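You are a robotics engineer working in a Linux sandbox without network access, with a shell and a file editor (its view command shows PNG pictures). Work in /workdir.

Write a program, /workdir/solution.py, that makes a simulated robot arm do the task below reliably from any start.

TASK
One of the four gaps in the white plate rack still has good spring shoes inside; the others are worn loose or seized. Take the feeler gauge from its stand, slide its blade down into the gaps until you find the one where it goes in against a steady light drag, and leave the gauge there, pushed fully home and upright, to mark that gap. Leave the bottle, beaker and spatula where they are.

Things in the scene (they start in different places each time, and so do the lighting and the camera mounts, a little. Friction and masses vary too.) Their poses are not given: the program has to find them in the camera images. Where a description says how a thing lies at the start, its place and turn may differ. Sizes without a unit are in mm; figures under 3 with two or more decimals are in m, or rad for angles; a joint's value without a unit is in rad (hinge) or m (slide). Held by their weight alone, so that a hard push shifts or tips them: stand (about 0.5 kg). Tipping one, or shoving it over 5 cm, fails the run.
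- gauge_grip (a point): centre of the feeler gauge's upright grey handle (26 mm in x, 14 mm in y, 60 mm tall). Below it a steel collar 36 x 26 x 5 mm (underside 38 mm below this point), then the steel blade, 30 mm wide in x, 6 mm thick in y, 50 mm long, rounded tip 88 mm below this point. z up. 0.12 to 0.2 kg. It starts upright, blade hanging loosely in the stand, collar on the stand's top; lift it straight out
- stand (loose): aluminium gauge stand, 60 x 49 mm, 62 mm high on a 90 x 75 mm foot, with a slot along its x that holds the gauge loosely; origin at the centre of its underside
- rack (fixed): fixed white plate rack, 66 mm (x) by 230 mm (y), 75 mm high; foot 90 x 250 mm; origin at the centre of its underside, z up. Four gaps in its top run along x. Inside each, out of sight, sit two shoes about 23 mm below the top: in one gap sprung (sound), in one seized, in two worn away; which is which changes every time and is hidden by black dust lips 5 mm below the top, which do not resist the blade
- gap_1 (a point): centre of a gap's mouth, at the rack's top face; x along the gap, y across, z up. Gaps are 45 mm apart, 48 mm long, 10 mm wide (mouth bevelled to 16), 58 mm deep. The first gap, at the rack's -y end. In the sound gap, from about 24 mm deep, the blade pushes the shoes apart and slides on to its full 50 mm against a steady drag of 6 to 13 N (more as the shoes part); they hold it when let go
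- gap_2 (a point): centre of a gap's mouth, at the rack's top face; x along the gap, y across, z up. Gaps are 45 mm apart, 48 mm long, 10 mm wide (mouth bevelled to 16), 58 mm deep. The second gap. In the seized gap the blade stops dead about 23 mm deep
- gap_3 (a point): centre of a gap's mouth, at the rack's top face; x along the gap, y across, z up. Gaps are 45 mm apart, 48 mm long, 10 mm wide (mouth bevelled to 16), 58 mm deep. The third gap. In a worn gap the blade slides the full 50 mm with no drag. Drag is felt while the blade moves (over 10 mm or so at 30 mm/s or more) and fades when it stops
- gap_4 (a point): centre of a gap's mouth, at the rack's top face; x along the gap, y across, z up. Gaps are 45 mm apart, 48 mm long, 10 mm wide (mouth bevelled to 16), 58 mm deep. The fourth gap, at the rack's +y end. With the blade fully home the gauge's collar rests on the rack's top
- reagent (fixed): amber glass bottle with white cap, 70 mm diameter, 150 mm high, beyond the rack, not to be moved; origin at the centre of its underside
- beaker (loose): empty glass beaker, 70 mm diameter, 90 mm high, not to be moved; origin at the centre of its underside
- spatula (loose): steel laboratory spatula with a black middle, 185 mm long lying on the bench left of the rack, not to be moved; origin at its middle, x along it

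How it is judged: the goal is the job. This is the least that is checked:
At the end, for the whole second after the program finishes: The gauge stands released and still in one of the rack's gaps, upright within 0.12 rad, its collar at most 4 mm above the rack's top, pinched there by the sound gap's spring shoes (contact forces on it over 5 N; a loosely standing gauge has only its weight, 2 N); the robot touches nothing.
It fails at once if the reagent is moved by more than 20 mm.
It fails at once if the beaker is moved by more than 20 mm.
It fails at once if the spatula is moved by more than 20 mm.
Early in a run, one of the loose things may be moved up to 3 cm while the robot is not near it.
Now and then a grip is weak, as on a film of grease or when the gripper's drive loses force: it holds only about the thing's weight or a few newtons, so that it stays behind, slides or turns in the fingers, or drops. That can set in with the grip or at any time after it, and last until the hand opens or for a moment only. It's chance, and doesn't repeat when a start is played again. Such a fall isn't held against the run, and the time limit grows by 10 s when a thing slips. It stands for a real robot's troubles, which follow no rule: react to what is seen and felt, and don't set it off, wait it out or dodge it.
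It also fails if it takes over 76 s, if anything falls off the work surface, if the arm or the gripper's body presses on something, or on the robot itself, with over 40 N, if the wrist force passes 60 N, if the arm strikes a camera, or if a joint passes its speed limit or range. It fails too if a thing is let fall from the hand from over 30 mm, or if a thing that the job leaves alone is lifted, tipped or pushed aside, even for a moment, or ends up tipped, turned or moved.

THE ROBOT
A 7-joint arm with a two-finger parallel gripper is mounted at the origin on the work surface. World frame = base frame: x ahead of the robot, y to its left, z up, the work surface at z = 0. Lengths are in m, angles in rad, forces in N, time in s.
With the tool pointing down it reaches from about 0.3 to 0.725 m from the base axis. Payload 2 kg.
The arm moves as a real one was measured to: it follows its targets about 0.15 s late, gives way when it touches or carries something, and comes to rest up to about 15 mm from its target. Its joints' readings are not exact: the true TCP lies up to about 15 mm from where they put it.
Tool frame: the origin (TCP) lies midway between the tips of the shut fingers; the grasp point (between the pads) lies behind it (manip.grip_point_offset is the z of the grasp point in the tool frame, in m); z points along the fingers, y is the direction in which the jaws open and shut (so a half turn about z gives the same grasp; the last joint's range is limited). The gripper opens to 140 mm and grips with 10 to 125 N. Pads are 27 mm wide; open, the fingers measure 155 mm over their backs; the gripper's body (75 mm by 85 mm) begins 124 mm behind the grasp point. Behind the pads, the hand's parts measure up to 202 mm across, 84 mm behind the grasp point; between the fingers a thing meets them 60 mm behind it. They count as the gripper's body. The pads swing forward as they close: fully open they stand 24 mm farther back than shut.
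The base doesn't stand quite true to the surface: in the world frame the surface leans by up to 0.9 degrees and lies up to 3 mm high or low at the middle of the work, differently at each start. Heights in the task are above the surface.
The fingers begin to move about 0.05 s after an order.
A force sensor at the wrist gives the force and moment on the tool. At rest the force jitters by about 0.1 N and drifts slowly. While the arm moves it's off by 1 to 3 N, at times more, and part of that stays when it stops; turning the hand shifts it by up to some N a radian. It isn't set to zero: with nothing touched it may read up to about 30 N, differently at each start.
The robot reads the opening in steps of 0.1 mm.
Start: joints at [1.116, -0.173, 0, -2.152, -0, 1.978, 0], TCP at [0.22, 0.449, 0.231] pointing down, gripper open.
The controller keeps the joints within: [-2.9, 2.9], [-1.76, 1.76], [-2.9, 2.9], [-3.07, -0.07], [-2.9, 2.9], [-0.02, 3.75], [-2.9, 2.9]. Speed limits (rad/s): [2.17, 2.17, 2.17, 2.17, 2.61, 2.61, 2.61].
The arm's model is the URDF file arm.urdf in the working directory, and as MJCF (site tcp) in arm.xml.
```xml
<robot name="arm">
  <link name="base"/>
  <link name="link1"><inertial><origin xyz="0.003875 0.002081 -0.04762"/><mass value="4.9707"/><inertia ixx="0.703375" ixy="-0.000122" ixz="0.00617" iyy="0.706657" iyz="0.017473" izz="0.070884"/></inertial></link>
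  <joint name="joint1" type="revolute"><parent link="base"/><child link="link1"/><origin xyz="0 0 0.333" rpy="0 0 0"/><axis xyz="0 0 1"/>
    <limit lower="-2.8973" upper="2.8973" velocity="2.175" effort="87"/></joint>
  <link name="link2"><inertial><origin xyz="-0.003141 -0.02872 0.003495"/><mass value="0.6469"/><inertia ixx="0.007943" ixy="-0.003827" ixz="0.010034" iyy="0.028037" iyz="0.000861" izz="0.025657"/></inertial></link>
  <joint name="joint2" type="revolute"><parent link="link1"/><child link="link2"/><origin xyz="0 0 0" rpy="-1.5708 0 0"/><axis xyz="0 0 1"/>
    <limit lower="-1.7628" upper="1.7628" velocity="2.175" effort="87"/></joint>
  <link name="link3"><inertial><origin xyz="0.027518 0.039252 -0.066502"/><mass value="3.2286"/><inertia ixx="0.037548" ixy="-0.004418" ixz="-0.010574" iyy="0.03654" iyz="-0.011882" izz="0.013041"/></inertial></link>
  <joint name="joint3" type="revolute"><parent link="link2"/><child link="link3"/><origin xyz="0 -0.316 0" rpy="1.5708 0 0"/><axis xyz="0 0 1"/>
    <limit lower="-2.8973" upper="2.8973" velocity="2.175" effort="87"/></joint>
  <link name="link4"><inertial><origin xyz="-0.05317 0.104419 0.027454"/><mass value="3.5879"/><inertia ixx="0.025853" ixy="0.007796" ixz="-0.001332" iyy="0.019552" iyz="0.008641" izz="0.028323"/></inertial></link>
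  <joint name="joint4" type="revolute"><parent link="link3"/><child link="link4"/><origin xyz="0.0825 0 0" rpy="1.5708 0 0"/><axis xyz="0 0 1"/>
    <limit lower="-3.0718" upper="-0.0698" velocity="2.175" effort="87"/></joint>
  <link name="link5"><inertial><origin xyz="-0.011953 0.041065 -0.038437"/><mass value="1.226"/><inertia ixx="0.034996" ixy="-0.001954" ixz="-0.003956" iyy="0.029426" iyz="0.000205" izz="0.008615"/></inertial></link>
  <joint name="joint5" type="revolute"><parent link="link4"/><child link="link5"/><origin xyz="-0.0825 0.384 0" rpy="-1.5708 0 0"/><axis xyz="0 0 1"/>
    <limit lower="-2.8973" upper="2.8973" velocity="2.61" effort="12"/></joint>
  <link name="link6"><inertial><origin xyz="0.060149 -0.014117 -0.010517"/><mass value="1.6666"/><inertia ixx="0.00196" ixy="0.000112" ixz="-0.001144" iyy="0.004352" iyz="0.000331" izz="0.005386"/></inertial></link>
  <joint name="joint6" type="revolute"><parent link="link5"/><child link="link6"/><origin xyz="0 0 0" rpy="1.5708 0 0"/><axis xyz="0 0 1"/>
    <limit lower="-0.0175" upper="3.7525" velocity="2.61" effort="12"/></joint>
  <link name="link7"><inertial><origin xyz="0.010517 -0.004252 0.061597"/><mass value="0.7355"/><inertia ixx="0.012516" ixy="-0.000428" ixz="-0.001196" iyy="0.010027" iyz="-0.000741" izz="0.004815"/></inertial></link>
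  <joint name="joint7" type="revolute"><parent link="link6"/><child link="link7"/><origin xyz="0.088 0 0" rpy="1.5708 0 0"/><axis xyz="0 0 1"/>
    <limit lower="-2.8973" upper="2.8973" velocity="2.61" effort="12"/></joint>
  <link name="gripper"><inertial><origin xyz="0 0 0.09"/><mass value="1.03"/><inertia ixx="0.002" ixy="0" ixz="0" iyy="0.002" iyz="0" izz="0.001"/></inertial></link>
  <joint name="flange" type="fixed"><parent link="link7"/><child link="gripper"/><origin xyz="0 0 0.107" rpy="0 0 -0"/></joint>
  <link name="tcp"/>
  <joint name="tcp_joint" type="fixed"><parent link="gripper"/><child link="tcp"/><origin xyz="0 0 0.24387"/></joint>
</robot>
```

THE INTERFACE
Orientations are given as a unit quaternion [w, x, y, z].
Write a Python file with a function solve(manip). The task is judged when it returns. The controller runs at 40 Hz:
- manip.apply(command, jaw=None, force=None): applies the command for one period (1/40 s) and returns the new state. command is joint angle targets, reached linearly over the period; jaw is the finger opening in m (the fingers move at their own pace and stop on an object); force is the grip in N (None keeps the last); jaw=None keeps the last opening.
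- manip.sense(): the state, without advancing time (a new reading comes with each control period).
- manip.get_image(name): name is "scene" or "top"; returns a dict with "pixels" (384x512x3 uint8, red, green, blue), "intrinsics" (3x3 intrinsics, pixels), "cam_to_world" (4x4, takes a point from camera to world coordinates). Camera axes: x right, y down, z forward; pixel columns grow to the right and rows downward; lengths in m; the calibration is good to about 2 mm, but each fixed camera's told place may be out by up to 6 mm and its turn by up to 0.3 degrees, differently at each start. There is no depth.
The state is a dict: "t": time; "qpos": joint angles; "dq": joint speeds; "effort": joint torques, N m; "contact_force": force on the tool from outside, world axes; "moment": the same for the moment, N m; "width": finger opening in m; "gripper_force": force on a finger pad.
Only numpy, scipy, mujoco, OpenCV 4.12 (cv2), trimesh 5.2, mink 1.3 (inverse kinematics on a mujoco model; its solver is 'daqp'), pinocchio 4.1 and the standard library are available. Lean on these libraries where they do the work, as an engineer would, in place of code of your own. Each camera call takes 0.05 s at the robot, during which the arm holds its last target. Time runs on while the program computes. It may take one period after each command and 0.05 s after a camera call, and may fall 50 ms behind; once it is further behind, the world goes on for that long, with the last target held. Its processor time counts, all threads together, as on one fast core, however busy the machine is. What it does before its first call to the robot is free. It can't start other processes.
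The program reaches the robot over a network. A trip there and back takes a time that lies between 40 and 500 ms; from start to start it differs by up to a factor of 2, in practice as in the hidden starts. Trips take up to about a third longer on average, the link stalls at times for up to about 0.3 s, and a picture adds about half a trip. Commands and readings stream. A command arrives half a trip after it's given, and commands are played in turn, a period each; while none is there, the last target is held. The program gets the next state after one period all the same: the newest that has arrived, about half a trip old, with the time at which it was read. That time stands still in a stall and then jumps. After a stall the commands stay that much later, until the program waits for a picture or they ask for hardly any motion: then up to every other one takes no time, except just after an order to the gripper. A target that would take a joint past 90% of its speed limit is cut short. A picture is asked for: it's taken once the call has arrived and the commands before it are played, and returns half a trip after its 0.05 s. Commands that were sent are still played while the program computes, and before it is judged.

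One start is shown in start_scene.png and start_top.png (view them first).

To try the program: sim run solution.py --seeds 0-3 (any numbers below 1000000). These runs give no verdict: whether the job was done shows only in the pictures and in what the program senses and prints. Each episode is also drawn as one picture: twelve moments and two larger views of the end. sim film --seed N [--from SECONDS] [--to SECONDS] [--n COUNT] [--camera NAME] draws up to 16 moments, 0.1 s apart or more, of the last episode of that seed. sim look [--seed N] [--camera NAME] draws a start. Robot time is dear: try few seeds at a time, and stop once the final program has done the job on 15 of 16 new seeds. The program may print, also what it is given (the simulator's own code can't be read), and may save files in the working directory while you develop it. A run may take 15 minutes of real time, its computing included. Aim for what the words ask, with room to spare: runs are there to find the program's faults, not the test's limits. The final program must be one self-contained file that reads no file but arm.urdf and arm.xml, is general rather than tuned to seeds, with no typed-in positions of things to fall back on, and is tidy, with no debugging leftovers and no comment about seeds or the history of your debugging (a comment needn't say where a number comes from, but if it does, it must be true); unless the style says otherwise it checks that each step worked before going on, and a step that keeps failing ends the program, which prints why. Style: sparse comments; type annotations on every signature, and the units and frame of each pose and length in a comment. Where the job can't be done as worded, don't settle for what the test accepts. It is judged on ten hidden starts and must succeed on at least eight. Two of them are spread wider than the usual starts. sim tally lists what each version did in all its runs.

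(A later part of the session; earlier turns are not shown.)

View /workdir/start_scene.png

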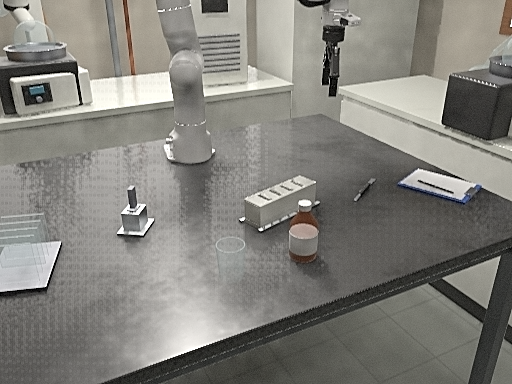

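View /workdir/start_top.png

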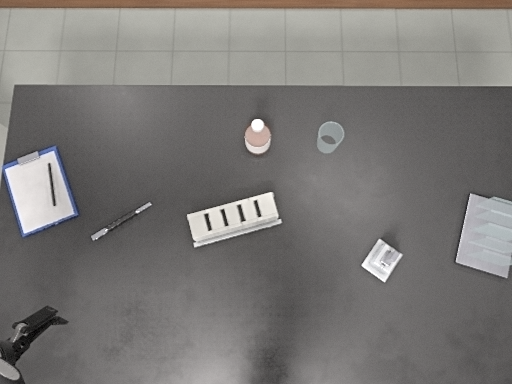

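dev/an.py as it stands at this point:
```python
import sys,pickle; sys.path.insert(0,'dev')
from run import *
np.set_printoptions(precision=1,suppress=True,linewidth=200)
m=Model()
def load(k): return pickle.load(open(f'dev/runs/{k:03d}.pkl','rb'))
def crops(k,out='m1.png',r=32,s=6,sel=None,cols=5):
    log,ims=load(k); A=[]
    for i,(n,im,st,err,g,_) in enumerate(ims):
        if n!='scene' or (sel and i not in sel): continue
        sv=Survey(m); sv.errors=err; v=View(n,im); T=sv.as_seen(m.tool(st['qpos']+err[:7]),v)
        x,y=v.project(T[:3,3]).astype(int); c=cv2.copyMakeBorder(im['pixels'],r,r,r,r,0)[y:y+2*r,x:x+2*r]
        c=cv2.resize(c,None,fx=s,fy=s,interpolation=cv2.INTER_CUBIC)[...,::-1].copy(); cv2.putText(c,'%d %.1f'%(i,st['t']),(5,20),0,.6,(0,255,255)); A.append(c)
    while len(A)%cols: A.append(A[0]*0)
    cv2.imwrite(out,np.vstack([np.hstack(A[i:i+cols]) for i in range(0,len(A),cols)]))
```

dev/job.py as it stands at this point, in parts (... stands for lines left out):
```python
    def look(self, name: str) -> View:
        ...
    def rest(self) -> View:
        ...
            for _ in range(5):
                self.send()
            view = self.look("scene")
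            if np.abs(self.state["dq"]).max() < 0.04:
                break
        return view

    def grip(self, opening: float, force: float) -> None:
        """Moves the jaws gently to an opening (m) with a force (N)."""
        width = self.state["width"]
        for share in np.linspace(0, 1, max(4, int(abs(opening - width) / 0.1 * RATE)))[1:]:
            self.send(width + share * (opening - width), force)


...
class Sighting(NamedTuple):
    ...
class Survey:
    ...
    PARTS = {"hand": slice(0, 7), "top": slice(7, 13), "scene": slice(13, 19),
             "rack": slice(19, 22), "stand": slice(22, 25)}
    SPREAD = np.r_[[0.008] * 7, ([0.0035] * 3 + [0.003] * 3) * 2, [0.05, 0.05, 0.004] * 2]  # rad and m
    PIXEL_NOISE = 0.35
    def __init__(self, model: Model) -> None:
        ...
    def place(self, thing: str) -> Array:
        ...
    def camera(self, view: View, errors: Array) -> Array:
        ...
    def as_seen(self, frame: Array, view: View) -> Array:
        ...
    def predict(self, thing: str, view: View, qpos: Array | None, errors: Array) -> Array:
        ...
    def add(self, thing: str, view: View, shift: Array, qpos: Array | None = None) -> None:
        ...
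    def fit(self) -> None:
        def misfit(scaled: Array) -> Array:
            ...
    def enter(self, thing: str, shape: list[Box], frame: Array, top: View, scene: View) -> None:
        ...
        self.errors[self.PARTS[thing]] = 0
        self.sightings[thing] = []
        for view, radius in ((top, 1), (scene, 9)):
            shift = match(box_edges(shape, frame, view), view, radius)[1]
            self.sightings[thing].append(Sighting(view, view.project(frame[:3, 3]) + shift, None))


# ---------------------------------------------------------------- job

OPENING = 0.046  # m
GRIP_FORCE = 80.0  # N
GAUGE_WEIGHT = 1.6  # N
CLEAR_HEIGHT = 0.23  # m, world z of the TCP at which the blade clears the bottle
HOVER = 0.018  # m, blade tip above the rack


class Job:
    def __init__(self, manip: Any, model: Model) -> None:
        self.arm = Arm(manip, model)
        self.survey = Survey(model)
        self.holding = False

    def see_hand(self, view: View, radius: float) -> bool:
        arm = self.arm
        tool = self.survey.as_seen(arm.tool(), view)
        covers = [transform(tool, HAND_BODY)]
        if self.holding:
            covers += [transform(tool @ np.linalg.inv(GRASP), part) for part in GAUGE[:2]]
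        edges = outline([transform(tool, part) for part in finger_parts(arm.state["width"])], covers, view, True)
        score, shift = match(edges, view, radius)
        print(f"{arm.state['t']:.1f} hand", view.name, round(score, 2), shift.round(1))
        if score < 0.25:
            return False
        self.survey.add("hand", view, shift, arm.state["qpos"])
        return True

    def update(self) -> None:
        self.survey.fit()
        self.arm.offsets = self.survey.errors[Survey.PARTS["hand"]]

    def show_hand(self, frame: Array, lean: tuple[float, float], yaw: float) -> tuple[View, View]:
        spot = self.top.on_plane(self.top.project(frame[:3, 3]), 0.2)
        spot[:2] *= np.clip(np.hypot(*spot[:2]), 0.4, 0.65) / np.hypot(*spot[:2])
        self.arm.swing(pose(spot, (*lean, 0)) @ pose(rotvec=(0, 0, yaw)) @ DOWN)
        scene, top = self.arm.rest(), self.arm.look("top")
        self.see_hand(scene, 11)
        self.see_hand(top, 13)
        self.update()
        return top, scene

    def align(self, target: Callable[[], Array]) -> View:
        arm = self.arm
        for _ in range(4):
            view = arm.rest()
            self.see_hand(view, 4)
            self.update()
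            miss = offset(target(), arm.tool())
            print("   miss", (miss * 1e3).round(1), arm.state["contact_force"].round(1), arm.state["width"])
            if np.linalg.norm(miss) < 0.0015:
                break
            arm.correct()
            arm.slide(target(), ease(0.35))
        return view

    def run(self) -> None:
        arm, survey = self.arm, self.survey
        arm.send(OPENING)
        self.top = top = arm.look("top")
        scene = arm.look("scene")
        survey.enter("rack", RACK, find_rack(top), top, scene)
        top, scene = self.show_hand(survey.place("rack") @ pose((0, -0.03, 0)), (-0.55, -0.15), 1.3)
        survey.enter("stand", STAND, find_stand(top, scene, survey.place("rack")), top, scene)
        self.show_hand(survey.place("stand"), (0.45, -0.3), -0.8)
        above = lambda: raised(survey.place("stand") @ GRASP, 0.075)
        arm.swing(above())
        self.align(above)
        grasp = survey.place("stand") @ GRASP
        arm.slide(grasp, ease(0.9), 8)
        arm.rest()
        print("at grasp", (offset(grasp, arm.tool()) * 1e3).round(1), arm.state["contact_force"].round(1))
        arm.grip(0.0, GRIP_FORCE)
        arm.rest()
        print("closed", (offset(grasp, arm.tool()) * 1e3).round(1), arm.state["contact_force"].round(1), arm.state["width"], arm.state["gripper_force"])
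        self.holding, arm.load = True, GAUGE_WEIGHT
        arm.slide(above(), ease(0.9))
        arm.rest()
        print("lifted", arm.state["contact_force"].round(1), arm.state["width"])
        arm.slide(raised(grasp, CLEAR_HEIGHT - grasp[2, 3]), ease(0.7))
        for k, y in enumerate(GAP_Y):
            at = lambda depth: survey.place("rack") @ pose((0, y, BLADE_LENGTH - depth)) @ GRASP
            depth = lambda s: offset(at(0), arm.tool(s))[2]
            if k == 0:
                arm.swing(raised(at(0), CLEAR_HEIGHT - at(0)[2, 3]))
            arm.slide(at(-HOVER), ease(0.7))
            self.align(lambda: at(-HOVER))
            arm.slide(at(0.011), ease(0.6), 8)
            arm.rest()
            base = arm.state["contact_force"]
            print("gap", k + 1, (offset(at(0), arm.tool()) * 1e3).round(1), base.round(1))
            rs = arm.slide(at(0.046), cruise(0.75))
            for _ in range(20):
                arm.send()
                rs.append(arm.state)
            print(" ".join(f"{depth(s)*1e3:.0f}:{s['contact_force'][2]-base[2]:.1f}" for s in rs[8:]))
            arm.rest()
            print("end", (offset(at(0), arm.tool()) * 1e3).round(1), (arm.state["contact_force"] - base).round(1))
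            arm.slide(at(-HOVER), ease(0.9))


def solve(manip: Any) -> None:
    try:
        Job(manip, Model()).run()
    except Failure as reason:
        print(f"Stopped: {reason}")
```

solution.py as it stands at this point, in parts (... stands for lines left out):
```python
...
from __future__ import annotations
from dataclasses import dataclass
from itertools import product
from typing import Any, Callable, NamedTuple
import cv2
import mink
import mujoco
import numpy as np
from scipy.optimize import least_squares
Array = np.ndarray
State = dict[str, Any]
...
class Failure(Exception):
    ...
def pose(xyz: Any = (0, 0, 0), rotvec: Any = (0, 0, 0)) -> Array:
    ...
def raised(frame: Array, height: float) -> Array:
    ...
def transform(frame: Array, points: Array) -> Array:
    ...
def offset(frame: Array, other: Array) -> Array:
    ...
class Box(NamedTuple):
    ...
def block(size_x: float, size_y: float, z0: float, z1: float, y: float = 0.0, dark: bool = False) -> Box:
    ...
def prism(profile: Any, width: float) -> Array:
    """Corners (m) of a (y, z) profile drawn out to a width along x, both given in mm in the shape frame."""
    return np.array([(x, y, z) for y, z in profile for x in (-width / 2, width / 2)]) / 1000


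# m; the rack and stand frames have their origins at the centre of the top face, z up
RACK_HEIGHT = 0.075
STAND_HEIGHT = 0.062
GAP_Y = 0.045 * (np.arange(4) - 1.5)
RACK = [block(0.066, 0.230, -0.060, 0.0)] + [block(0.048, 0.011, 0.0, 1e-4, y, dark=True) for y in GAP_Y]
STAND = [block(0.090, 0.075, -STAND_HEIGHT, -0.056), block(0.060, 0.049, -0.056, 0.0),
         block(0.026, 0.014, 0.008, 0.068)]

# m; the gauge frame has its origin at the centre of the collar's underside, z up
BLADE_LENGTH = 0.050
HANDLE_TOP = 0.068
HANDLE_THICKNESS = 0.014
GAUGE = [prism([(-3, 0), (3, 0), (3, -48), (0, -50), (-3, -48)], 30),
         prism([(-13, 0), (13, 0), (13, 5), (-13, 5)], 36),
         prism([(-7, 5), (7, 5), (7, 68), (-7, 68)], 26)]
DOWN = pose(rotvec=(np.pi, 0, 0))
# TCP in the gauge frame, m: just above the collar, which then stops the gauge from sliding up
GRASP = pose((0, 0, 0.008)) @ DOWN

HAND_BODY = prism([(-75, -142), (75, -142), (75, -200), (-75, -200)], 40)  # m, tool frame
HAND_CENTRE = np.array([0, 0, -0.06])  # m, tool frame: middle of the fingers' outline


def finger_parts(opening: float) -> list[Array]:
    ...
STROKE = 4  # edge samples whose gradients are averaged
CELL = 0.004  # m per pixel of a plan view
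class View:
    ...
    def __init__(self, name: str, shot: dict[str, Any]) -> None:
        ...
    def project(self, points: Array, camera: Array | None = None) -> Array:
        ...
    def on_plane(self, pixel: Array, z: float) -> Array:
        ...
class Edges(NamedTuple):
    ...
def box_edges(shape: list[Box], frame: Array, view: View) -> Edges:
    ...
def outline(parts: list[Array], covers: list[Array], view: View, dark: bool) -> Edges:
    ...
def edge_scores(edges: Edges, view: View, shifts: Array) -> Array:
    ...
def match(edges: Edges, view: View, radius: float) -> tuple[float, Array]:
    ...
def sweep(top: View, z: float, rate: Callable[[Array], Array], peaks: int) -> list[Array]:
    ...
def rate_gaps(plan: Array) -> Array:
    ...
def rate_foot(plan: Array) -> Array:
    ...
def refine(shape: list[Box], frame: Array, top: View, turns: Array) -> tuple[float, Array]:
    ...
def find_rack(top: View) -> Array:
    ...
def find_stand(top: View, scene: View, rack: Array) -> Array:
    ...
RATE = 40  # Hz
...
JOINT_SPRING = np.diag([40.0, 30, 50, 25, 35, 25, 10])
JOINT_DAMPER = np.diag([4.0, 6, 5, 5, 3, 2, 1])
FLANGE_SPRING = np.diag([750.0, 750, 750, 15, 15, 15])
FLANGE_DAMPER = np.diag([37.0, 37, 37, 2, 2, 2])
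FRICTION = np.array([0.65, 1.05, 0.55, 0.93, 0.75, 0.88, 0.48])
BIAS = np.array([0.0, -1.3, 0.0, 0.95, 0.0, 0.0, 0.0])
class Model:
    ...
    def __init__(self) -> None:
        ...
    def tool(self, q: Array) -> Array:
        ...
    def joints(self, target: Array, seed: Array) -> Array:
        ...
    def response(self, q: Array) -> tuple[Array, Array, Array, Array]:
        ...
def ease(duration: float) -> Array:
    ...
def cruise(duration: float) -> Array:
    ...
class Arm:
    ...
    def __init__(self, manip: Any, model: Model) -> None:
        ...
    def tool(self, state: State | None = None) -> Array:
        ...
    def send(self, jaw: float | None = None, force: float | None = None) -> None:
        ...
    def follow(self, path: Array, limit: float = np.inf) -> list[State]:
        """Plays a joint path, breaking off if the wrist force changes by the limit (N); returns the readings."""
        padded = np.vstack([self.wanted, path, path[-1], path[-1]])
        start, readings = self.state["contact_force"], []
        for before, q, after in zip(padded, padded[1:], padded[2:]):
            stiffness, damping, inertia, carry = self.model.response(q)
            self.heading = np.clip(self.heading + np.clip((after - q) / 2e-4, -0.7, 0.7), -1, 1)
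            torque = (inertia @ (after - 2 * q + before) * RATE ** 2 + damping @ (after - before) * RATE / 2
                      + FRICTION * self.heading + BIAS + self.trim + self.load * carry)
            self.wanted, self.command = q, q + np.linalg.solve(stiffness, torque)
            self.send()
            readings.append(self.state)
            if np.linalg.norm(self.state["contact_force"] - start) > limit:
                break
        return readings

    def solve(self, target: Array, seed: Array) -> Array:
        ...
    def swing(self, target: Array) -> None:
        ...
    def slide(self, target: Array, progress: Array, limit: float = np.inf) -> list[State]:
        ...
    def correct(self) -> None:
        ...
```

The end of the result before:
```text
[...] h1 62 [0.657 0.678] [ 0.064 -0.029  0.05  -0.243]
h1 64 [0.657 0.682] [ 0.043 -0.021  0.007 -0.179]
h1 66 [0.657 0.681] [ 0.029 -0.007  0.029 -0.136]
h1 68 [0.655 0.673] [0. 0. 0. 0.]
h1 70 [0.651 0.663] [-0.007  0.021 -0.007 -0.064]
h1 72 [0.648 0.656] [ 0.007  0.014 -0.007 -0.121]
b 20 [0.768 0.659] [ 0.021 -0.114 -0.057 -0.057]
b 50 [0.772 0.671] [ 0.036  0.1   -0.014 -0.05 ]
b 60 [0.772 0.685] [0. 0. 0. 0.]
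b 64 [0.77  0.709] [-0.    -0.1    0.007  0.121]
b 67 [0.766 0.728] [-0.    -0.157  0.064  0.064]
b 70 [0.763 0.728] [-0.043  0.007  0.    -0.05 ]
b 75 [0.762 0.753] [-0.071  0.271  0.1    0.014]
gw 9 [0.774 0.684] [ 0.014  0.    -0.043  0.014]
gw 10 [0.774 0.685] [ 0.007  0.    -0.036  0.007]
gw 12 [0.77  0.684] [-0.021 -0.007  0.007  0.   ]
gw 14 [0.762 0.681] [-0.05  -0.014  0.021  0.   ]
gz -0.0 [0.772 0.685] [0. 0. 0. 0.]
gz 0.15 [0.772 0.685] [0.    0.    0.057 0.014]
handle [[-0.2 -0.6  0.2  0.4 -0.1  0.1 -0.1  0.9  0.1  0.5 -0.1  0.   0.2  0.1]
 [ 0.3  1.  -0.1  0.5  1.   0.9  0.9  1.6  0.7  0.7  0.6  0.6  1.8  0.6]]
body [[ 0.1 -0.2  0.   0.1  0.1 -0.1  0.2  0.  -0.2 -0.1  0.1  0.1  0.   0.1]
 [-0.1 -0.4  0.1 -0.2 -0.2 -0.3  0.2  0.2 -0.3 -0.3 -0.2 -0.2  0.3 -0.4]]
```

```bash
cd /workdir; cat > dev/t8.py <<'E'
from an import *
import glob
A=[]
for f in [sorted(glob.glob('dev/data/*.pkl'))[i] for i in (0,2,3,5,6,8,11,13)]:
    ims=dict(pickle.load(open(f,'rb'))); top,scene=View('top',ims['top']),View('scene',ims['scene'])
    r=find_rack(top); s=find_stand(top,scene,r); e=box_edges(STAND,s,scene); px=e.pixels.reshape(-1,2)+match(e,scene,7)[1]
    x,y=((px.max(0)+px.min(0))/2).astype(int); S=10
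    im=cv2.resize(ims['scene']['pixels'][y-36:y+36,x-25:x+25],None,fx=S,fy=S,interpolation=cv2.INTER_CUBIC)[...,::-1].copy()
    for p in px: cv2.circle(im,tuple(np.round((p-[x-25,y-36]+.5)*S-.5).astype(int)),1,(0,0,255),-1)
    A.append(im)
cv2.imwrite('m1.png',np.vstack([np.hstack(A[:4]),np.hstack(A[4:])]))
E
python dev/t8.py
```

View /workdir/m1.png

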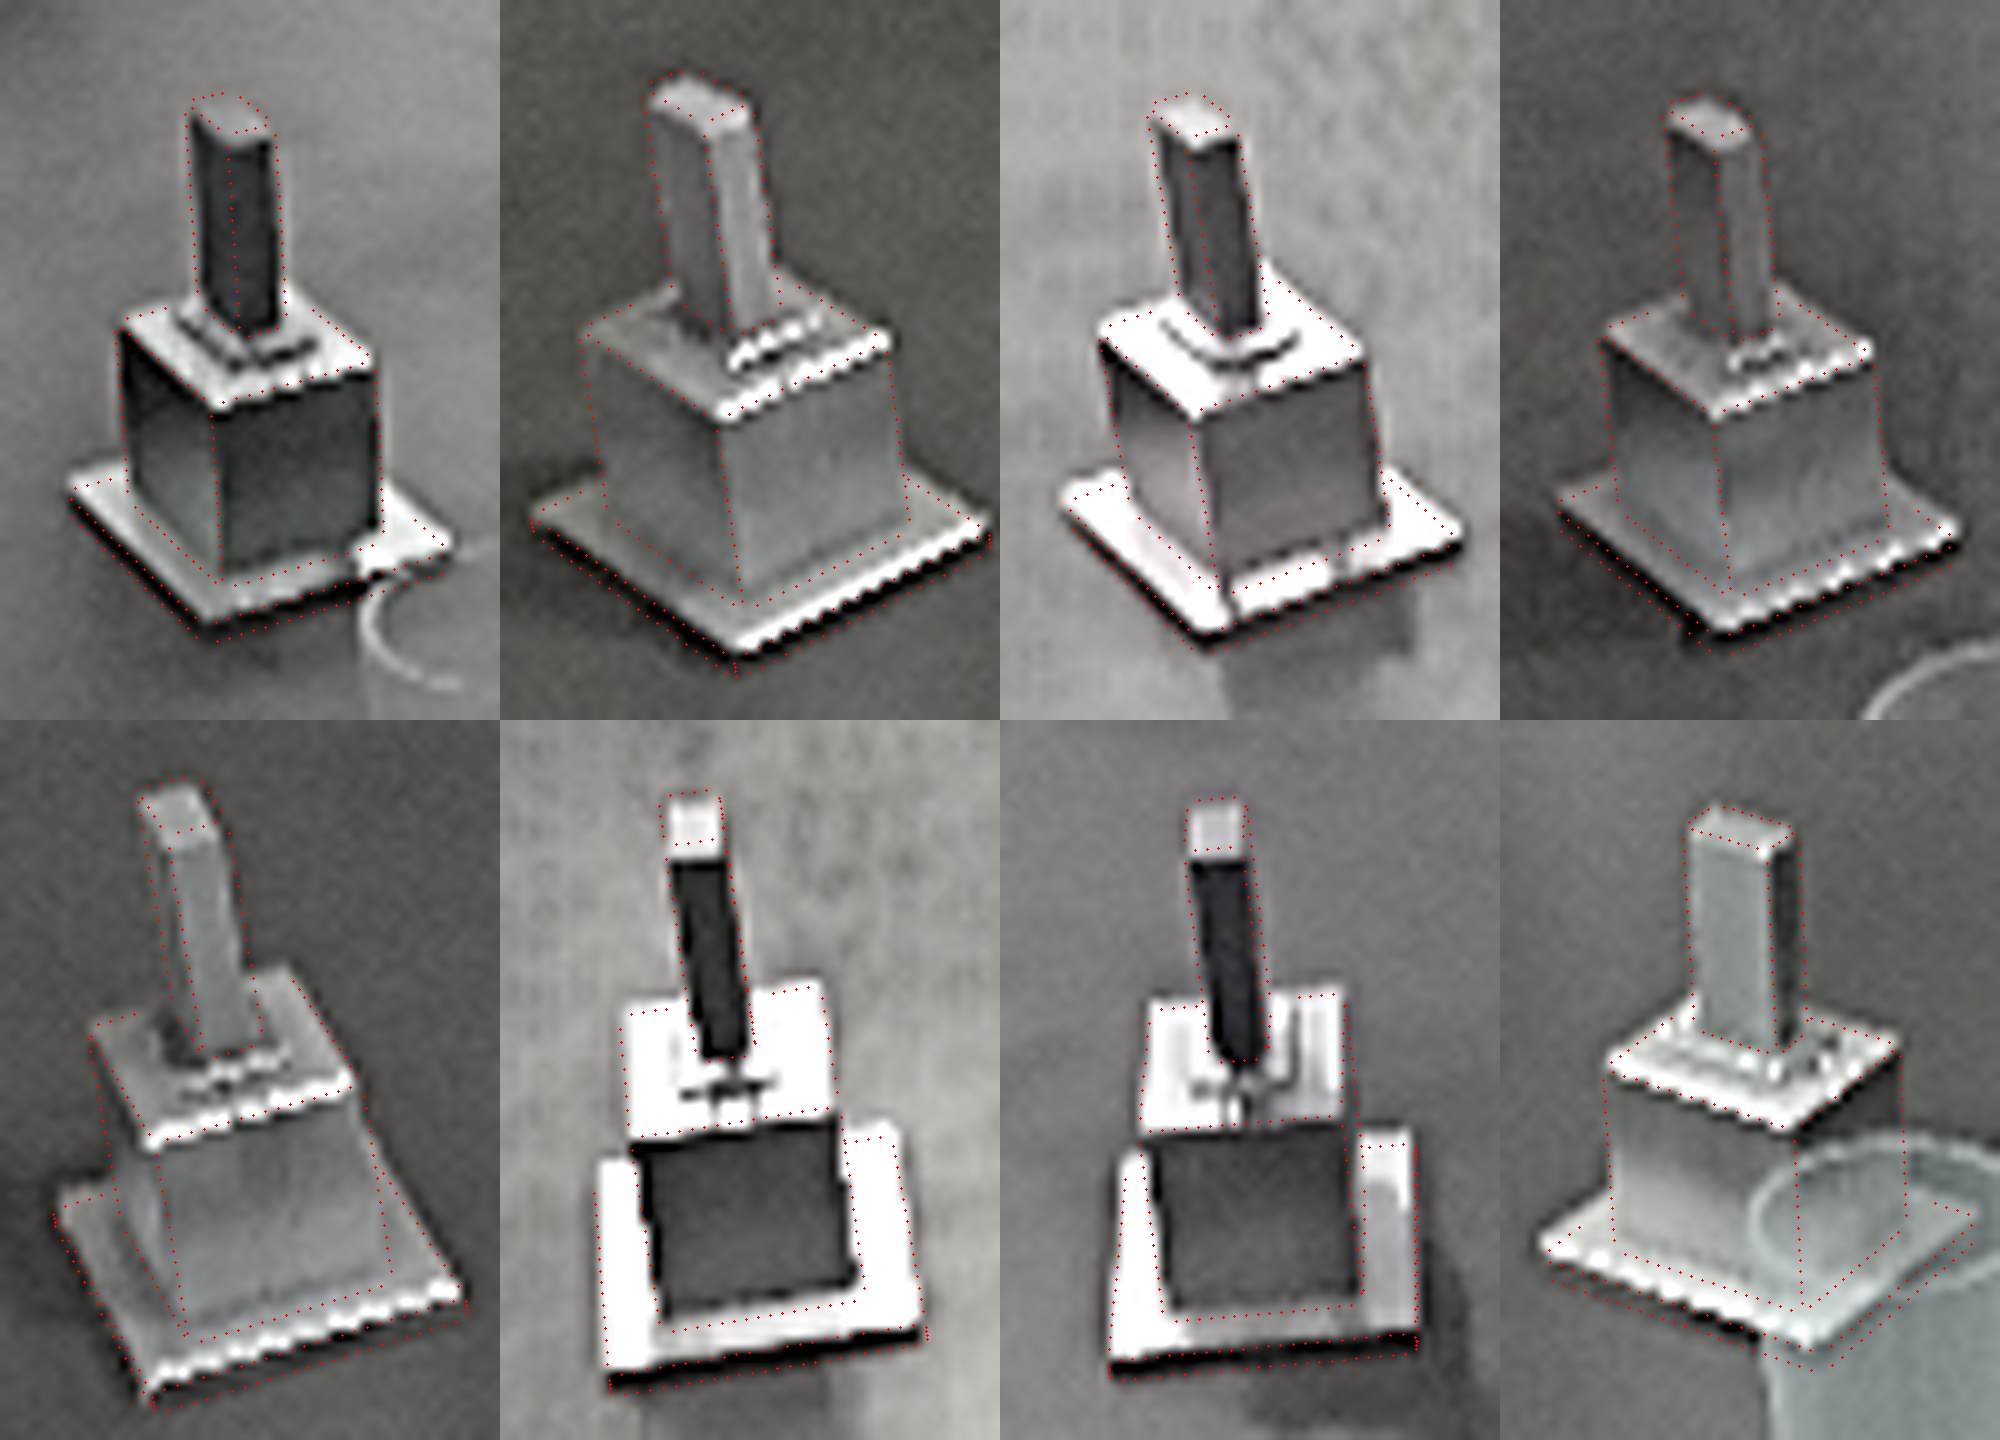

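```bash
cd /workdir; python - <<'E'
s=open('dev/base.py').read()
s=s.replace("block(0.066, 0.230, -0.060, 0.0)","block(0.066, 0.230, -RACK_HEIGHT, 0.0)").replace("-0.056","-0.054").replace("block(0.026, 0.014, 0.008, 0.068)","block(0.026, 0.014, 0.007, 0.067)")
s=s.replace("GRASP = pose((0, 0, 0.008))","GRASP = pose((0, 0, 0.009))")
s=s.replace("HANDLE_TOP = 0.068\nHANDLE_THICKNESS = 0.014\n","")
s=s.replace('''            if np.linalg.norm(self.state["contact_force"] - start) > limit:
                break
''','''            if np.linalg.norm(self.state["contact_force"] - start) > limit:
                return readings + self.follow(q[None])
''')
open('dev/base.py','w').write(s)
j=open('dev/job.py').read()
j=j[:j.index("# ---------------------------------------------------------------- job")]
j=j.replace('''    def grip(self''','''    def settle(self) -> list[State]:
        """Holds until the readings show the arm at rest; returns them."""
        readings = []
        for count in range(2 * RATE):
            self.send()
            readings.append(self.state)
            if count >= 0.35 * RATE and np.abs(self.state["dq"]).max() < 0.015:
                break
        return readings

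    def relax(self) -> None:
        """Stops pressing, by taking the present place as the target."""
        self.slide(self.tool(), ease(0.3))

    def grip(self''')
j+='''# ---------------------------------------------------------------- job

OPENING = 0.046  # m
CAGE = 0.017  # m, an opening that guides the handle without gripping it
GRIP_FORCE = 80.0  # N
GAUGE_WEIGHT = 1.6  # N
CLEAR_HEIGHT = 0.23  # m, world z of the TCP at which the blade clears the bottle
# Depths of the blade's tip below the mouth of a slot, m
LIFTED = -0.025
HOVER = -0.018
ENTERED = 0.011
BEFORE_SHOES = 0.020
PAST_SHOES = 0.031
PROBED = 0.045
SPEED = 0.05  # m/s, of the blade in a gap
DRAG = 1.8  # N, least drag that counts


class Slot(NamedTuple):
    thing: str
    y: float  # m, in the thing's frame
    name: str


IN_STAND = Slot("stand", 0.0, "the stand")
GAPS = [Slot("rack", y, f"gap {k + 1}") for k, y in enumerate(GAP_Y)]


class Slip(Exception):
    """The gauge is not in the hand as it should be."""


class Job:
    def __init__(self, manip: Any, model: Model) -> None:
        self.arm = Arm(manip, model)
        self.survey = Survey(model)
        self.slot = IN_STAND  # where the gauge is in or over
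        self.holding = False
        self.arm.send(OPENING)
        self.first_top, self.first_scene = self.arm.look("top"), self.arm.look("scene")

    def say(self, text: str) -> None:
        print(f"{self.arm.state['t']:5.1f} s  {text}")

    def at(self, depth: float) -> Array:
        """World pose of the TCP that puts the blade's tip at a depth (m) in the present slot."""
        return self.survey.place(self.slot.thing) @ pose((0, self.slot.y, BLADE_LENGTH - depth)) @ GRASP

    def clear(self) -> Array:
        """World pose of the TCP high above the present slot."""
        return raised(self.at(0), CLEAR_HEIGHT - self.at(0)[2, 3])

    def depth(self, state: State | None = None) -> float:
        """Depth (m) of the blade's tip in the present slot, if the gauge is held as it should be."""
        return float(offset(self.at(0), self.arm.tool(state))[2])

    # -- seeing

    def see_hand(self, view: View, radius: float) -> bool:
        """Looks for the fingers within a radius (pixels) and updates the calibration."""
        arm, survey = self.arm, self.survey
        tool = survey.as_seen(arm.tool(), view)
        covers = [transform(tool, HAND_BODY)]
        if self.holding:
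            covers += [transform(tool @ np.linalg.inv(GRASP), part) for part in GAUGE[:2]]
        edges = outline([transform(tool, part) for part in finger_parts(arm.state["width"])], covers, view, True)
        score, shift = match(edges, view, radius)
        print("      hand", view.name, round(score, 2), shift.round(1))  # DEV
        if score < 0.25:
            return False
        survey.add("hand", view, shift, arm.state["qpos"])
        survey.fit()
        arm.offsets = survey.errors[Survey.PARTS["hand"]]
        return True

    def show_hand(self, backdrop: Array, lean: tuple[float, float], yaw: float) -> tuple[View, View, bool]:
        """Leans the hand (rad about world x, y) so that the top camera sees it in front of a world pose.

        Returns the top and scene pictures and whether the fingers were found in both.
        """
        spot = self.first_top.on_plane(self.first_top.project(backdrop[:3, 3]), 0.2)
        reach = np.hypot(*spot[:2])
        spot[:2] *= np.clip(reach, 0.4, 0.65) / reach
        self.arm.swing(pose(spot, (*lean, 0)) @ pose(rotvec=(0, 0, yaw)) @ DOWN)
        scene, top = self.arm.rest(), self.arm.look("top")
        return top, scene, all([self.see_hand(scene, 11), self.see_hand(top, 13)])

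    def survey_from_rack(self) -> None:
        """Calibrates the hand over the rack and, with the view to it free, finds the stand."""
        rack = self.survey.place("rack")
        for along in (-0.03, 0.01):
            top, scene, seen = self.show_hand(rack @ pose((0, along, 0)), (-0.55, -0.15), 1.3)
            if seen:
                self.survey.enter("stand", STAND, find_stand(top, scene, rack), top, scene)
                return
        raise Failure("the fingers are not to be seen")

    def stand_moved(self, view: View) -> bool:
        frame = self.survey.as_seen(self.survey.place("stand"), view)
        score, shift = match(box_edges(STAND, frame, view), view, 14)
        print("      stand", round(score, 2), shift.round(1))  # DEV
        return bool(np.linalg.norm(shift) > 1.2)

    def slid(self, view: View) -> float:
        """How far (m) the gauge is seen to hang below its place in the hand."""
        return 0.0

    # -- handling

    def align(self, depth: float) -> View:
        """Brings the hand exactly over the slot, at a blade depth (m) in free space; returns the last picture."""
        arm = self.arm
        for _ in range(4):
            view = arm.rest()
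            self.check_grip()
            self.see_hand(view, 4)
            miss = np.linalg.norm(offset(self.at(depth), arm.tool()))
            print("      miss", (offset(self.at(depth), arm.tool()) * 1e3).round(1), arm.state["contact_force"].round(1))  # DEV
            if miss < 0.0016:
                break
            arm.correct()
            arm.slide(self.at(depth), ease(0.35))
        if miss > 0.004:
            raise Failure(f"the hand does not settle over {self.slot.name}")
        return view

    def check_grip(self) -> None:
        state = self.arm.state
        if self.holding and not 0.010 < state["width"] < 0.0165:
            raise Slip(f"the fingers are {1000 * state['width']:.1f} mm apart")
        if self.holding and state["gripper_force"] < 0.4 * GRIP_FORCE:
            raise Slip("the grip has lost its force")

    def check_gauge(self, view: View) -> None:
        self.check_grip()
        slid = self.slid(view)
        if slid > 0.006:
            raise Slip(f"the gauge hangs {1000 * slid:.0f} mm low")

    def close(self) -> None:
        self.arm.grip(0.004, GRIP_FORCE)
        self.arm.rest()
        self.holding, self.arm.load = True, GAUGE_WEIGHT
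        print("      closed", self.arm.state["contact_force"].round(1), self.arm.state["width"], round(self.depth(), 4))  # DEV
        self.check_grip()

    def release(self) -> None:
        self.holding, self.arm.load = False, 0.0
        self.arm.relax()
        self.arm.grip(OPENING, GRIP_FORCE)
        self.arm.rest()

    def take_from_stand(self) -> None:
        arm = self.arm
        for _ in range(3):
            arm.swing(self.at(LIFTED))
            if not self.stand_moved(self.align(LIFTED)):
                break
            self.say("the stand has moved")
            arm.slide(self.clear(), ease(0.6))
            self.survey_from_rack()
            arm.swing(self.clear())
        else:
            raise Failure("the stand's place cannot be pinned down")
        arm.slide(self.at(BLADE_LENGTH), ease(0.9), 6)
        arm.settle()
        print("      at grasp", (offset(self.at(BLADE_LENGTH), arm.tool()) * 1e3).round(1), arm.state["contact_force"].round(1))  # DEV
        if self.depth() < BLADE_LENGTH - 0.006:
            raise Slip("the fingers met something on the way down")
        self.close()
        arm.slide(self.at(LIFTED), ease(1.0))
        self.check_gauge(arm.rest())

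    def take_from_gap(self) -> None:
        """Grips a gauge that stands at any depth in the gap, by running the fingers down to its collar."""
        arm = self.arm
        arm.slide(self.at(BEFORE_SHOES - 0.003), ease(0.8), 6)
        arm.grip(CAGE, 10.0)
        arm.slide(self.at(BLADE_LENGTH), cruise(0.9), 12)
        arm.settle()
        arm.relax()
        self.close()

    def set_down(self) -> None:
        """Lowers a gauge that may hang low until it is seated in the slot, and lets go."""
        arm = self.arm
        start = arm.state["contact_force"]
        while self.depth() < PROBED and np.linalg.norm(arm.state["contact_force"] - start) < 4:
            before = self.depth()
            arm.slide(self.at(min(before + 0.03, BLADE_LENGTH - 0.002)), ease(0.7), 4)
            arm.settle()
            if self.depth() < before + 0.002:
                break
        self.release()

    def recover(self) -> None:
        """Takes a fresh grip on the gauge."""
        self.set_down()
        if self.slot is IN_STAND:
            self.arm.slide(self.at(LIFTED), ease(0.7))
        else:
            self.take_from_gap()

    def carry_to(self, gap: Slot) -> None:
        """Brings the blade from wherever it is to just above a gap."""
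        arm, last = self.arm, self.slot
        if last is IN_STAND:
            arm.slide(self.clear(), ease(0.6))
            self.slot = gap
            arm.swing(self.clear())
            arm.slide(self.at(HOVER), ease(0.8), 10)
        else:
            arm.slide(self.at(HOVER), ease(0.6))
            self.check_gauge(arm.rest())
            self.slot = gap
            arm.slide(self.at(HOVER), ease(0.5 + 3 * abs(gap.y - last.y)), 6)
        self.check_gauge(self.align(HOVER))

    def stroke(self, depth: float) -> float:
        """Slides the blade to a depth (m); returns the upward force (N) at the shoes less that above them."""
        arm = self.arm
        readings = arm.slide(self.at(depth), cruise((PROBED - ENTERED) / SPEED), 16) + arm.settle()
        self.check_grip()
        fresh = list({state["t"]: state for state in readings}.values())
        depths = np.array([self.depth(state) for state in fresh])
        forces = np.array([state["contact_force"][2] for state in fresh])
        moving = np.array([np.abs(state["dq"]).max() > 0.03 for state in fresh])
        print("      " + " ".join(f"{d*1e3:.0f}:{f-forces[0]:.1f}" for d, f in zip(depths[moving], forces[moving])))  # DEV
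        above, within = forces[depths < BEFORE_SHOES], forces[moving & (depths > PAST_SHOES - 0.002)]
        return float(np.median(within) - np.median(above)) if len(above) and len(within) else np.nan

    def probe(self) -> str:
        """Tries the gap below the blade: 'sound', 'worn', 'seized' or 'unclear'."""
        arm = self.arm
        arm.slide(self.at(ENTERED), ease(0.6), 6)
        arm.settle()
        print("      entered", (offset(self.at(0), arm.tool()) * 1e3).round(1), arm.state["contact_force"].round(1))  # DEV
        if self.depth() < ENTERED - 0.004:
            raise Slip("the blade met something too early")
        push = self.stroke(PROBED)
        reached = self.depth()
        if reached < BEFORE_SHOES - 0.002:
            raise Slip("the blade met something too early")
        if reached < PAST_SHOES:
            self.say(f"{self.slot.name} stops the blade at {1000 * reached:.0f} mm")
            return "seized"
        pull = -self.stroke(ENTERED)
        self.say(f"{self.slot.name} drags {push:.1f} N going in and {pull:.1f} N coming out")
        if push > DRAG and pull > DRAG:
            return "sound"
        return "worn" if push < DRAG and pull < DRAG else "unclear"

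    def push_home(self) -> None:
        """Presses until more force brings no more travel."""
        arm = self.arm
        arm.slide(self.at(BLADE_LENGTH + 0.012), cruise(1.0), 22)
        arm.settle()
        for _ in range(3):
            before = self.depth()
            arm.slide(self.at(before + 0.02), ease(0.4))
            arm.settle()
            print("      home", round(before, 4), round(self.depth(), 4), arm.state["contact_force"].round(1))  # DEV
            if self.depth() < before + 0.0015:
                break
        self.check_grip()
        if self.depth() < BLADE_LENGTH - 0.005:
            raise Slip("the gauge stops short of home")

    def run(self) -> None:
        survey, arm = self.survey, self.arm
        survey.enter("rack", RACK, find_rack(self.first_top), self.first_top, self.first_scene)
        self.survey_from_rack()
        self.show_hand(survey.place("stand"), (0.45, -0.3), -0.8)
        queue, slips, slipped = GAPS * 2, 0, False
        while queue:
            try:
                if slipped:
                    slipped = False
                    self.recover()
                if not self.holding:
                    self.take_from_stand()
                self.carry_to(queue[0])
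                verdict = self.probe()
                if verdict == "unclear":
                    raise Slip("the drag is unclear")
                if verdict == "sound":
                    self.push_home()
                    self.release()
                    arm.slide(self.at(LIFTED - 0.02), ease(0.8))
                    arm.rest()
                    self.say(f"the gauge marks {self.slot.name}")
                    return
                queue.pop(0)
            except Slip as reason:
                self.say(f"taking a fresh grip: {reason}")
                slips, slipped = slips + 1, True
                if slips > 4:
                    raise Failure(f"the grip keeps failing: {reason}") from reason
        raise Failure("no gap drags")


def solve(manip: Any) -> None:
    try:
        Job(manip, Model()).run()
    except Failure as reason:
        print(f"Stopped: {reason}")
'''
open('dev/job.py','w').write(j)
w=open('dev/wrap.py').read()
open('dev/wrap.py','w').write(w)
E
cat dev/base.py dev/job.py dev/wrap.py > dev/run.py; sim run dev/run.py --seeds 3-6
```

```text
seed 3: stopped at 76.00 s: out of time (76.0 s, 0.37 s of it while the program computed)
  peaks (forces smoothed over 0.04 s; joint_speed as a share of its limit): {'wrist_N': 22.08, 'joint_speed': 0.6}
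  printed:
          hand scene 0.76 [1.1 2.6]
          hand top 0.67 [-1.4  1.9]
          hand scene 0.5 [-5.2 -6.8]
          hand top 0.37 [-4.5 -3.5]
          hand scene 0.4 [4.5 4.7]
          miss [ 2.5 -5.   8.1] [ 3.9 -0.3  0.3]
          hand scene 0.41 [-0.1 -3.7]
          miss [ 0.8  1.1 -2.6] [ 4.  -0.3 -0.1]
          hand scene 0.42 [2.  3.4]
          miss [ 0.4 -1.5  2.2] [ 3.7 -0.2  0.3]
          hand scene 0.41 [0.6 1.4]
          miss [ 0.2 -0.1  1.8] [ 3.9 -0.1 -0. ]
          stand 0.62 [ 0.5 -0.1]
          at grasp [ 0.1 -0.5 -0.8] [ 3.7 -0.3  0.1]
          closed [ 3.7 -0.   3.4] 0.012838 0.0488
          hand scene 0.61 [-1.   0.3]
          miss [-0.6  0.6 -1.4] [ 4.5 -0.7 -1.7]
          hand scene 0.6 [-2.1 -5.1]
          miss [-0.9  1.1 -4.6] [ 4.1 -0.3 -1.6]
          hand scene 0.58 [0.  2.1]
          miss [-0.1  0.5  0.7] [ 3.9 -0.  -1.8]
          entered [-0.2  0.1 10.5] [ 4.2 -0.1 -1.6]
          11:0.9 12:1.2 13:1.0 14:1.2 16:0.3 17:0.8 18:0.1 19:22.5 18:8.0
     23.0 s  gap 1 stops the blade at 19 mm
          hand scene 0.62 [-1.5 -3.7]
          miss [-0.5  0.4 -2.4] [ 4.3  0.1 -1.8]
          hand scene 0.65 [-1.3 -3.5]
          miss [-0.6  0.4 -2. ] [ 4.1  0.2 -1.6]
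          hand scene 0.63 [-1.  -3.2]
          miss [-0.3  0.5 -1.5] [ 3.7 -0.3 -1.8]
          entered [-0.1 -0.1 11. ] [ 4.3 -0.  -1.5]
          12:0.6 14:0.4 15:0.1 16:-0.1 17:-0.4 18:-0.2 19:-0.3 20:0.3 21:0.7 22:0.2 25:0.2 26:0.6 28:0.8 29:0.1 31:-0.6 32:-0.3 33:-0.3 34:-0.1 35:-0.2 36:0.0 38:-0.0 39:-0.5 40:18.2 40:14.1
          39:-7.0 39:-6.8 39:-7.0 38:-6.9 38:-7.0 38:-7.0 37:-7.4 37:-7.6 36:-7.6 36:-7.4 35:-7.2 34:-7.1 33:-6.8 31:-6.7 30:-6.5 29:-6.1 27:-6.6 26:-6.4 24:-6.2 23:-6.2 21:-6.4 20:-6.6 19:-6.4 19:-6.3 19:-6.5 16:-6.5 14:-5.8 13:-6.2 12:-5.9 12:-5.8
     31.2 s  gap 2 drags -0.1 N going in and 0.4 N coming out
          hand scene 0.58 [-0.6 -3.6]
          miss [ 0.3 -0.2 -1.2] [ 4.1 -0.4 -1.6]
          entered [-0. -1. 10.] [ 3.9  1.6 -0.3]
          10:1.6 11:2.3 12:2.1 13:4.9 13:5.1 14:4.8 14:5.0 15:4.7 16:4.7 16:4.0 19:2.6 21:2.2 22:2.3 23:1.7 25:1.7 28:2.5 29:2.3 31:2.3 32:2.0 33:2.0 34:1.8 36:1.7 37:2.2 38:1.8 38:23.0
          38:-13.3 37:-13.5 37:-13.7 36:-13.8 36:-13.8 35:-13.8 34:-13.6 33:-14.3 32:-14.2 30:-14.1 30:-13.5 28:-13.7 27:-13.5 24:-13.5 23:-13.9 21:-13.6 21:-13.8 19:-13.4 18:-13.1 17:-12.6 16:-11.7 15:-10.9 13:-8.8 12:-10.0
     37.1 s  gap 3 drags 1.6 N going in and 2.5 N coming out
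     37.1 s  taking a fresh grip: the drag is unclear
          closed [ 4.2 -0.2 -0.5] 0.012969000000000001 0.0382
          hand scene 0.61 [-0.5 -1.1]
          miss [ 0.7 -1.4 -1.9] [ 4.1 -0.  -1.6]
          hand scene 0.63 [0.7 4.1]
          miss [-0.4  0.6  1.8] [ 4.3 -0.2 -1.4]
          hand scene 0.62 [0.6 3.9]
          miss [0.3 0.5 1.6] [ 4.5 -0.1 -1.6]
          hand scene 0.62 [0.5 3.3]
          miss [0.2 0.4 1.1] [ 4.4 -0.2 -1.6]
          entered [-0.4  0.  11. ] [ 4.  -0.1 -1.2]
          12:0.8 12:1.2 13:1.3 13:1.5 14:0.8 15:3.1 16:5.5 17:5.9 17:5.9 17:5.8 18:5.9 18:5.6 20:4.3 21:3.4 22:3.6 24:2.8 26:3.0 27:2.1 29:2.8 30:3.0 32:2.8 33:2.7 35:2.9 36:3.2 37:2.6 39:2.3 40:1.8 41:1.5 41:12.9
          40:-9.8 40:-9.9 40:-10.2 39:-10.4 39:-10.2 38:-10.4 38:-10.3 37:-10.7 36:-10.6 35:-10.6 33:-10.9 33:-10.5 33:-10.8 31:-10.2 30:-10.1 26:-9.8 24:-10.7 23:-10.4 21:-10.3 20:-9.8 18:-8.5 17:-6.6 16:-5.9 14:-6.4 13:-6.1 12:-6.6 12:-6.9 11:-6.2 11:-6.2
     53.0 s  gap 3 drags 2.3 N going in and 3.8 N coming out
          home 0.0413 0.0413 [ 1.  -1.2 18.6]
     55.4 s  taking a fresh grip: the gauge stops short of home
          closed [ 4.6  0.5 -1. ] 0.012969000000000001 0.0409
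          hand scene 0.61 [0.3 2.7]
          miss [ 0.3 -0.4 -0. ] [ 4.  -0.1 -1.5]
          entered [-0.4 -0.3 10.9] [ 4.4 -0.1 -1.5]
          12:1.0 12:0.9 13:0.5 15:1.0 16:1.9 16:3.5 17:6.3 18:6.7 18:6.4 19:5.8 20:4.4 20:3.8 21:4.0 23:3.9 24:4.0 27:3.9 28:3.5 30:3.6 32:3.6 34:3.1 35:3.1 36:3.2 37:2.6 38:2.8 41:2.3 42:13.3
          41:-9.0 41:-9.3 39:-9.6 39:-10.1 38:-9.3 37:-9.8 36:-9.5 35:-9.6 34:-9.5 33:-9.3 31:-9.4 30:-9.5 28:-9.5 28:-9.9 26:-9.8 25:-9.4 23:-9.9 22:-9.6 21:-9.5 19:-8.2 17:-6.6 16:-5.9 14:-5.0 13:-4.4 12:-5.1 12:-5.5 11:-6.0
     66.8 s  gap 3 drags 2.7 N going in and 3.7 N coming out
          home 0.0419 0.0419 [ 0.2 -0.3 20.8]
     69.2 s  taking a fresh grip: the gauge stops short of home
          closed [ 4.2  0.4 -0.4] 0.013886 0.0415
     74.8 s  taking a fresh grip: the grip has lost its force
seed 4: ran (28.65 s, 0.34 s of it while the program computed)
  peaks (forces smoothed over 0.04 s; joint_speed as a share of its limit): {'wrist_N': 18.89, 'joint_speed': 0.67}
  printed:
          hand scene 0.78 [ 1.1 -0.2]
          hand top 0.65 [-3.8  4.6]
          hand scene 0.78 [-2.2 -0.9]
          hand top 0.65 [ 1.  -1.8]
          hand scene 0.81 [0.4 0.2]
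          miss [-0.7  0.1  0.6] [-10.   -0.6  -2.9]
          stand 0.77 [-0.1 -0.1]
          at grasp [-1.1  0.4  0. ] [-9.9 -0.6 -3.4]
          closed [-10.5   0.1  -0.7] 0.012969000000000001 0.0501
          hand scene 0.69 [ 0.  -0.4]
          miss [ 0.5 -0.  -0.7] [-9.8 -0.1 -4.3]
          entered [ 0.4  0.2 10.7] [-9.9 -0.2 -4.4]
          11:0.9 12:1.5 13:1.3 14:0.8 14:0.0 16:-0.1 17:-0.5 18:-0.5 22:0.3 22:0.0 24:-0.3 25:16.1 25:3.7 25:3.6
     16.6 s  gap 1 stops the blade at 25 mm
          hand scene 0.69 [-0.2 -0.3]
          miss [ 0.4 -0.2 -0.3] [-10.2  -0.7  -4.2]
          entered [ 0.3 -0.1 10.9] [-10.   -0.2  -4. ]
          12:1.0 12:1.0 13:0.8 14:0.8 16:0.0 16:-0.3 18:-0.0 19:-0.3 20:0.6 21:0.4 22:0.3 23:0.0 24:-0.1 26:0.9 26:2.7 27:5.0 27:4.9 28:5.2 28:5.0 29:4.4 29:4.3 30:3.9 32:3.5 33:3.0 35:3.0 36:2.7 38:1.9 39:1.9 41:1.4
          43:-4.6 42:-4.6 42:-4.3 42:-4.2 42:-4.2 41:-4.4 41:-5.4 38:-5.2 37:-5.3 35:-5.2 34:-5.1 33:-4.7 31:-4.5 30:-4.1 29:-3.2 27:-2.7 25:-2.6 24:-2.2 22:-1.5 20:-1.9 18:-2.0 15:-1.6 13:-1.3 12:-1.1 11:-1.0
     22.4 s  gap 2 drags 2.9 N going in and 2.9 N coming out
          home 0.0515 0.0519 [-14.3   0.1  15.5]
     27.3 s  the gauge marks gap 2
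    rec 1 t 27.2667
seed 5: ran (41.83 s, 0.33 s of it while the program computed)
  peaks (forces smoothed over 0.04 s; joint_speed as a share of its limit): {'wrist_N': 19.05, 'joint_speed': 0.57}
  printed:
          hand scene 0.81 [1.1 1.3]
          hand top 0.74 [-1.9  3.6]
          hand scene 0.51 [-1.8 -0.7]
          hand top 0.38 [ 0.4 -2.3]
          hand scene 0.63 [1.2 0.6]
          miss [-0.4 -0.2  0.9] [  2.4 -10.   -2.1]
          stand 0.65 [-0.2 -0.1]
          at grasp [-0.5  1.3  0.8] [  2.3 -10.1  -2.1]
          closed [  2.4 -10.2   0.7] 0.012969000000000001 0.0502
          hand scene 0.74 [-0.2  0.1]
          miss [0.4 0.2 0.1] [  2.1 -10.2  -3. ]
          entered [ 0.2  0.1 10.9] [  2.2 -10.6  -3.3]
          12:0.9 13:1.2 13:0.8 14:0.7 16:0.1 18:-0.5 19:-0.1 20:0.4 21:0.6 21:0.5 22:0.6 24:0.3 25:0.3 26:0.9 27:0.4 28:0.4 29:0.2 32:-0.2 33:0.1 34:0.7 34:0.4 35:0.3 36:0.6 37:1.3 39:0.5 40:0.3 41:0.7 42:-0.0 43:-0.1
          44:-1.8 44:-1.4 43:-0.8 42:-1.0 41:-0.5 40:-0.4 38:-0.5 37:-0.3 36:-0.1 35:-0.4 33:-0.3 32:0.6 30:0.3 29:0.1 28:0.2 26:0.3 25:0.4 24:0.7 23:0.8 21:0.3 18:-0.1 17:0.1 16:0.3 15:0.3 14:0.8 13:1.3 12:1.1
     18.6 s  gap 1 drags 0.3 N going in and 0.7 N coming out
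          hand scene 0.74 [-0.1 -0.5]
          miss [ 0.6 -0.  -0.4] [  2.3 -10.5  -3.1]
          entered [ 0.4 -0.  11. ] [  2.5 -10.1  -3.5]
          11:1.2 12:1.2 14:0.5 15:0.3 16:0.2 18:-0.0 19:0.0 20:0.2 22:0.7 23:0.5 24:12.3
     23.2 s  gap 2 stops the blade at 25 mm
          hand scene 0.73 [-0.5  0.5]
          miss [0.3 0.  0.3] [ 2.6 -9.8 -3.1]
          entered [ 0.4  0.1 10.7] [  2.3 -10.2  -3.4]
          11:0.7 12:0.8 12:0.8 13:1.0 14:0.4 16:0.0 18:-0.1 19:-0.1 21:-0.5 22:-0.7 23:-0.7 24:-0.5 25:-0.3 33:0.4 34:0.5 36:0.3 37:-0.5 38:-0.4 38:-0.2 39:-0.8 40:-0.9 41:-1.2 42:-0.2 42:-0.3 42:-0.1 43:0.0 43:-0.2
          45:-1.3 43:-0.6 42:-0.7 41:-0.7 39:-0.6 38:-0.6 36:-0.4 35:-0.1 34:-0.8 33:-0.7 31:-0.5 30:0.1 29:-0.3 28:-0.2 26:-0.6 25:-0.5 23:-1.0 22:-1.0 21:-0.8 19:-0.7 18:-0.9 16:-1.5 15:-0.6 14:-0.3 13:0.6
     29.3 s  gap 3 drags -0.1 N going in and 0.5 N coming out
          hand scene 0.68 [0.  0.1]
          miss [ 0.7 -0.1  0.1] [  2.3 -10.7  -3.6]
          entered [ 0.5 -0.1 11. ] [  2.2 -10.1  -3.3]
          12:1.1 13:0.9 14:1.0 16:0.5 17:0.1 19:0.1 20:0.2 21:0.0 23:0.6 24:0.1 24:2.1 25:4.6 26:6.4 26:6.1 27:5.6 27:5.5 28:4.9 29:4.4 30:3.8 32:3.4 40:1.6 41:1.5 42:1.4 42:2.1
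          43:-4.4 43:-5.1 42:-4.9 42:-5.0 41:-5.2 41:-5.2 38:-5.1 37:-5.2 37:-5.0 35:-5.2 34:-5.4 33:-5.3 31:-4.6 29:-5.2 28:-5.3 27:-4.1 24:-3.2 22:-2.8 20:-2.7 18:-3.0 17:-2.8 15:-2.1 14:-1.2 13:-1.6 11:-1.7
     35.3 s  gap 4 drags 1.8 N going in and 2.8 N coming out
          home 0.0502 0.0504 [ -1.6 -11.1  15.1]
     40.4 s  the gauge marks gap 4
    rec 3 t 40.4167
seed 6: ran (30.55 s, 0.34 s of it while the program computed)
  peaks (forces smoothed over 0.04 s; joint_speed as a share of its limit): {'wrist_N': 19.16, 'joint_speed': 0.58}
  printed:
          hand scene 0.81 [1.3 1.7]
          hand top 0.63 [-3.1  3. ]
          hand scene 0.84 [-1.8 -0.5]
          hand top 0.59 [ 1.4 -3. ]
          hand scene 0.85 [-0.3  0.6]
          miss [-0.3  0.9  1.2] [-4.2 10.8  1.2]
          stand 0.83 [0.1 0.1]
          at grasp [-0.4  1.2  0.4] [-4.5 11.2  1.6]
          closed [-4.2 11.   3.2] 0.012969000000000001 0.0503
          hand scene 0.74 [-0.1 -0.1]
          miss [ 0.3  0.4 -0.4] [-4.4 11.2  0.1]
          entered [-0.   0.4 10.9] [-4.3 11.  -0.1]
          12:0.6 12:0.9 13:0.9 13:0.4 14:0.6 15:0.6 16:0.2 18:0.7 19:0.8 20:0.8 21:0.3 22:0.4 23:0.3 24:0.7 25:0.3 29:-0.1 31:0.2 32:0.3 33:-0.2 35:0.1 35:0.7 36:-0.1 38:-0.2 39:0.4 41:-0.1 42:-0.9 43:-1.5 44:-1.0
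          44:-1.1 44:-1.0 43:-0.8 42:-0.9 41:-0.9 41:-0.3 40:0.1 39:0.1 38:-0.2 37:-0.8 36:-0.5 36:-0.5 36:-0.8 35:-1.1 34:-1.5 33:-1.3 32:-1.1 31:-1.4 30:-1.2 28:-0.5 27:-0.4 25:-0.1 25:-0.2 24:-0.4 23:-0.5 21:-0.3 20:-0.4 15:-0.3 13:0.6 12:0.4 12:0.5 12:0.4
     18.1 s  gap 1 drags -0.4 N going in and 1.4 N coming out
          hand scene 0.72 [-0.1 -0.5]
          miss [ 0.4 -0.1 -0.7] [-4.5 10.9  0.6]
          entered [ 0.4 -0.1 10.4] [-4.5 11.2  0.2]
          11:0.9 12:0.9 13:0.5 13:0.7 14:0.3 15:-0.3 16:0.2 17:-0.0 21:0.2 23:-0.1 24:-0.3 25:4.0 26:5.3 27:5.4 27:5.6 27:6.0 28:5.3 28:5.2 30:4.3 31:3.9 32:3.6 34:3.6 36:2.9 37:2.6 38:2.8 39:2.6 40:2.5
          40:-7.3 40:-7.2 39:-7.8 38:-7.8 37:-7.2 37:-7.2 36:-8.1 35:-7.3 34:-8.0 29:-8.1 28:-6.2 26:-4.7 24:-4.3 22:-3.9 19:-3.6 17:-3.1 15:-3.2 13:-2.4 11:-2.2 11:-2.2 10:-2.6
     24.2 s  gap 2 drags 2.8 N going in and 4.5 N coming out
          home 0.0508 0.0511 [-7.9 11.5 19.9]
     29.1 s  the gauge marks gap 2
    rec 2 t 29.1417
seed 3 drawn, picture: /workdir/pics/film_21_3.png
seed 4 drawn, picture: /workdir/pics/film_21_4.png
seed 5 drawn, picture: /workdir/pics/film_21_5.png
seed 6 drawn, picture: /workdir/pics/film_21_6.png
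4 run
```

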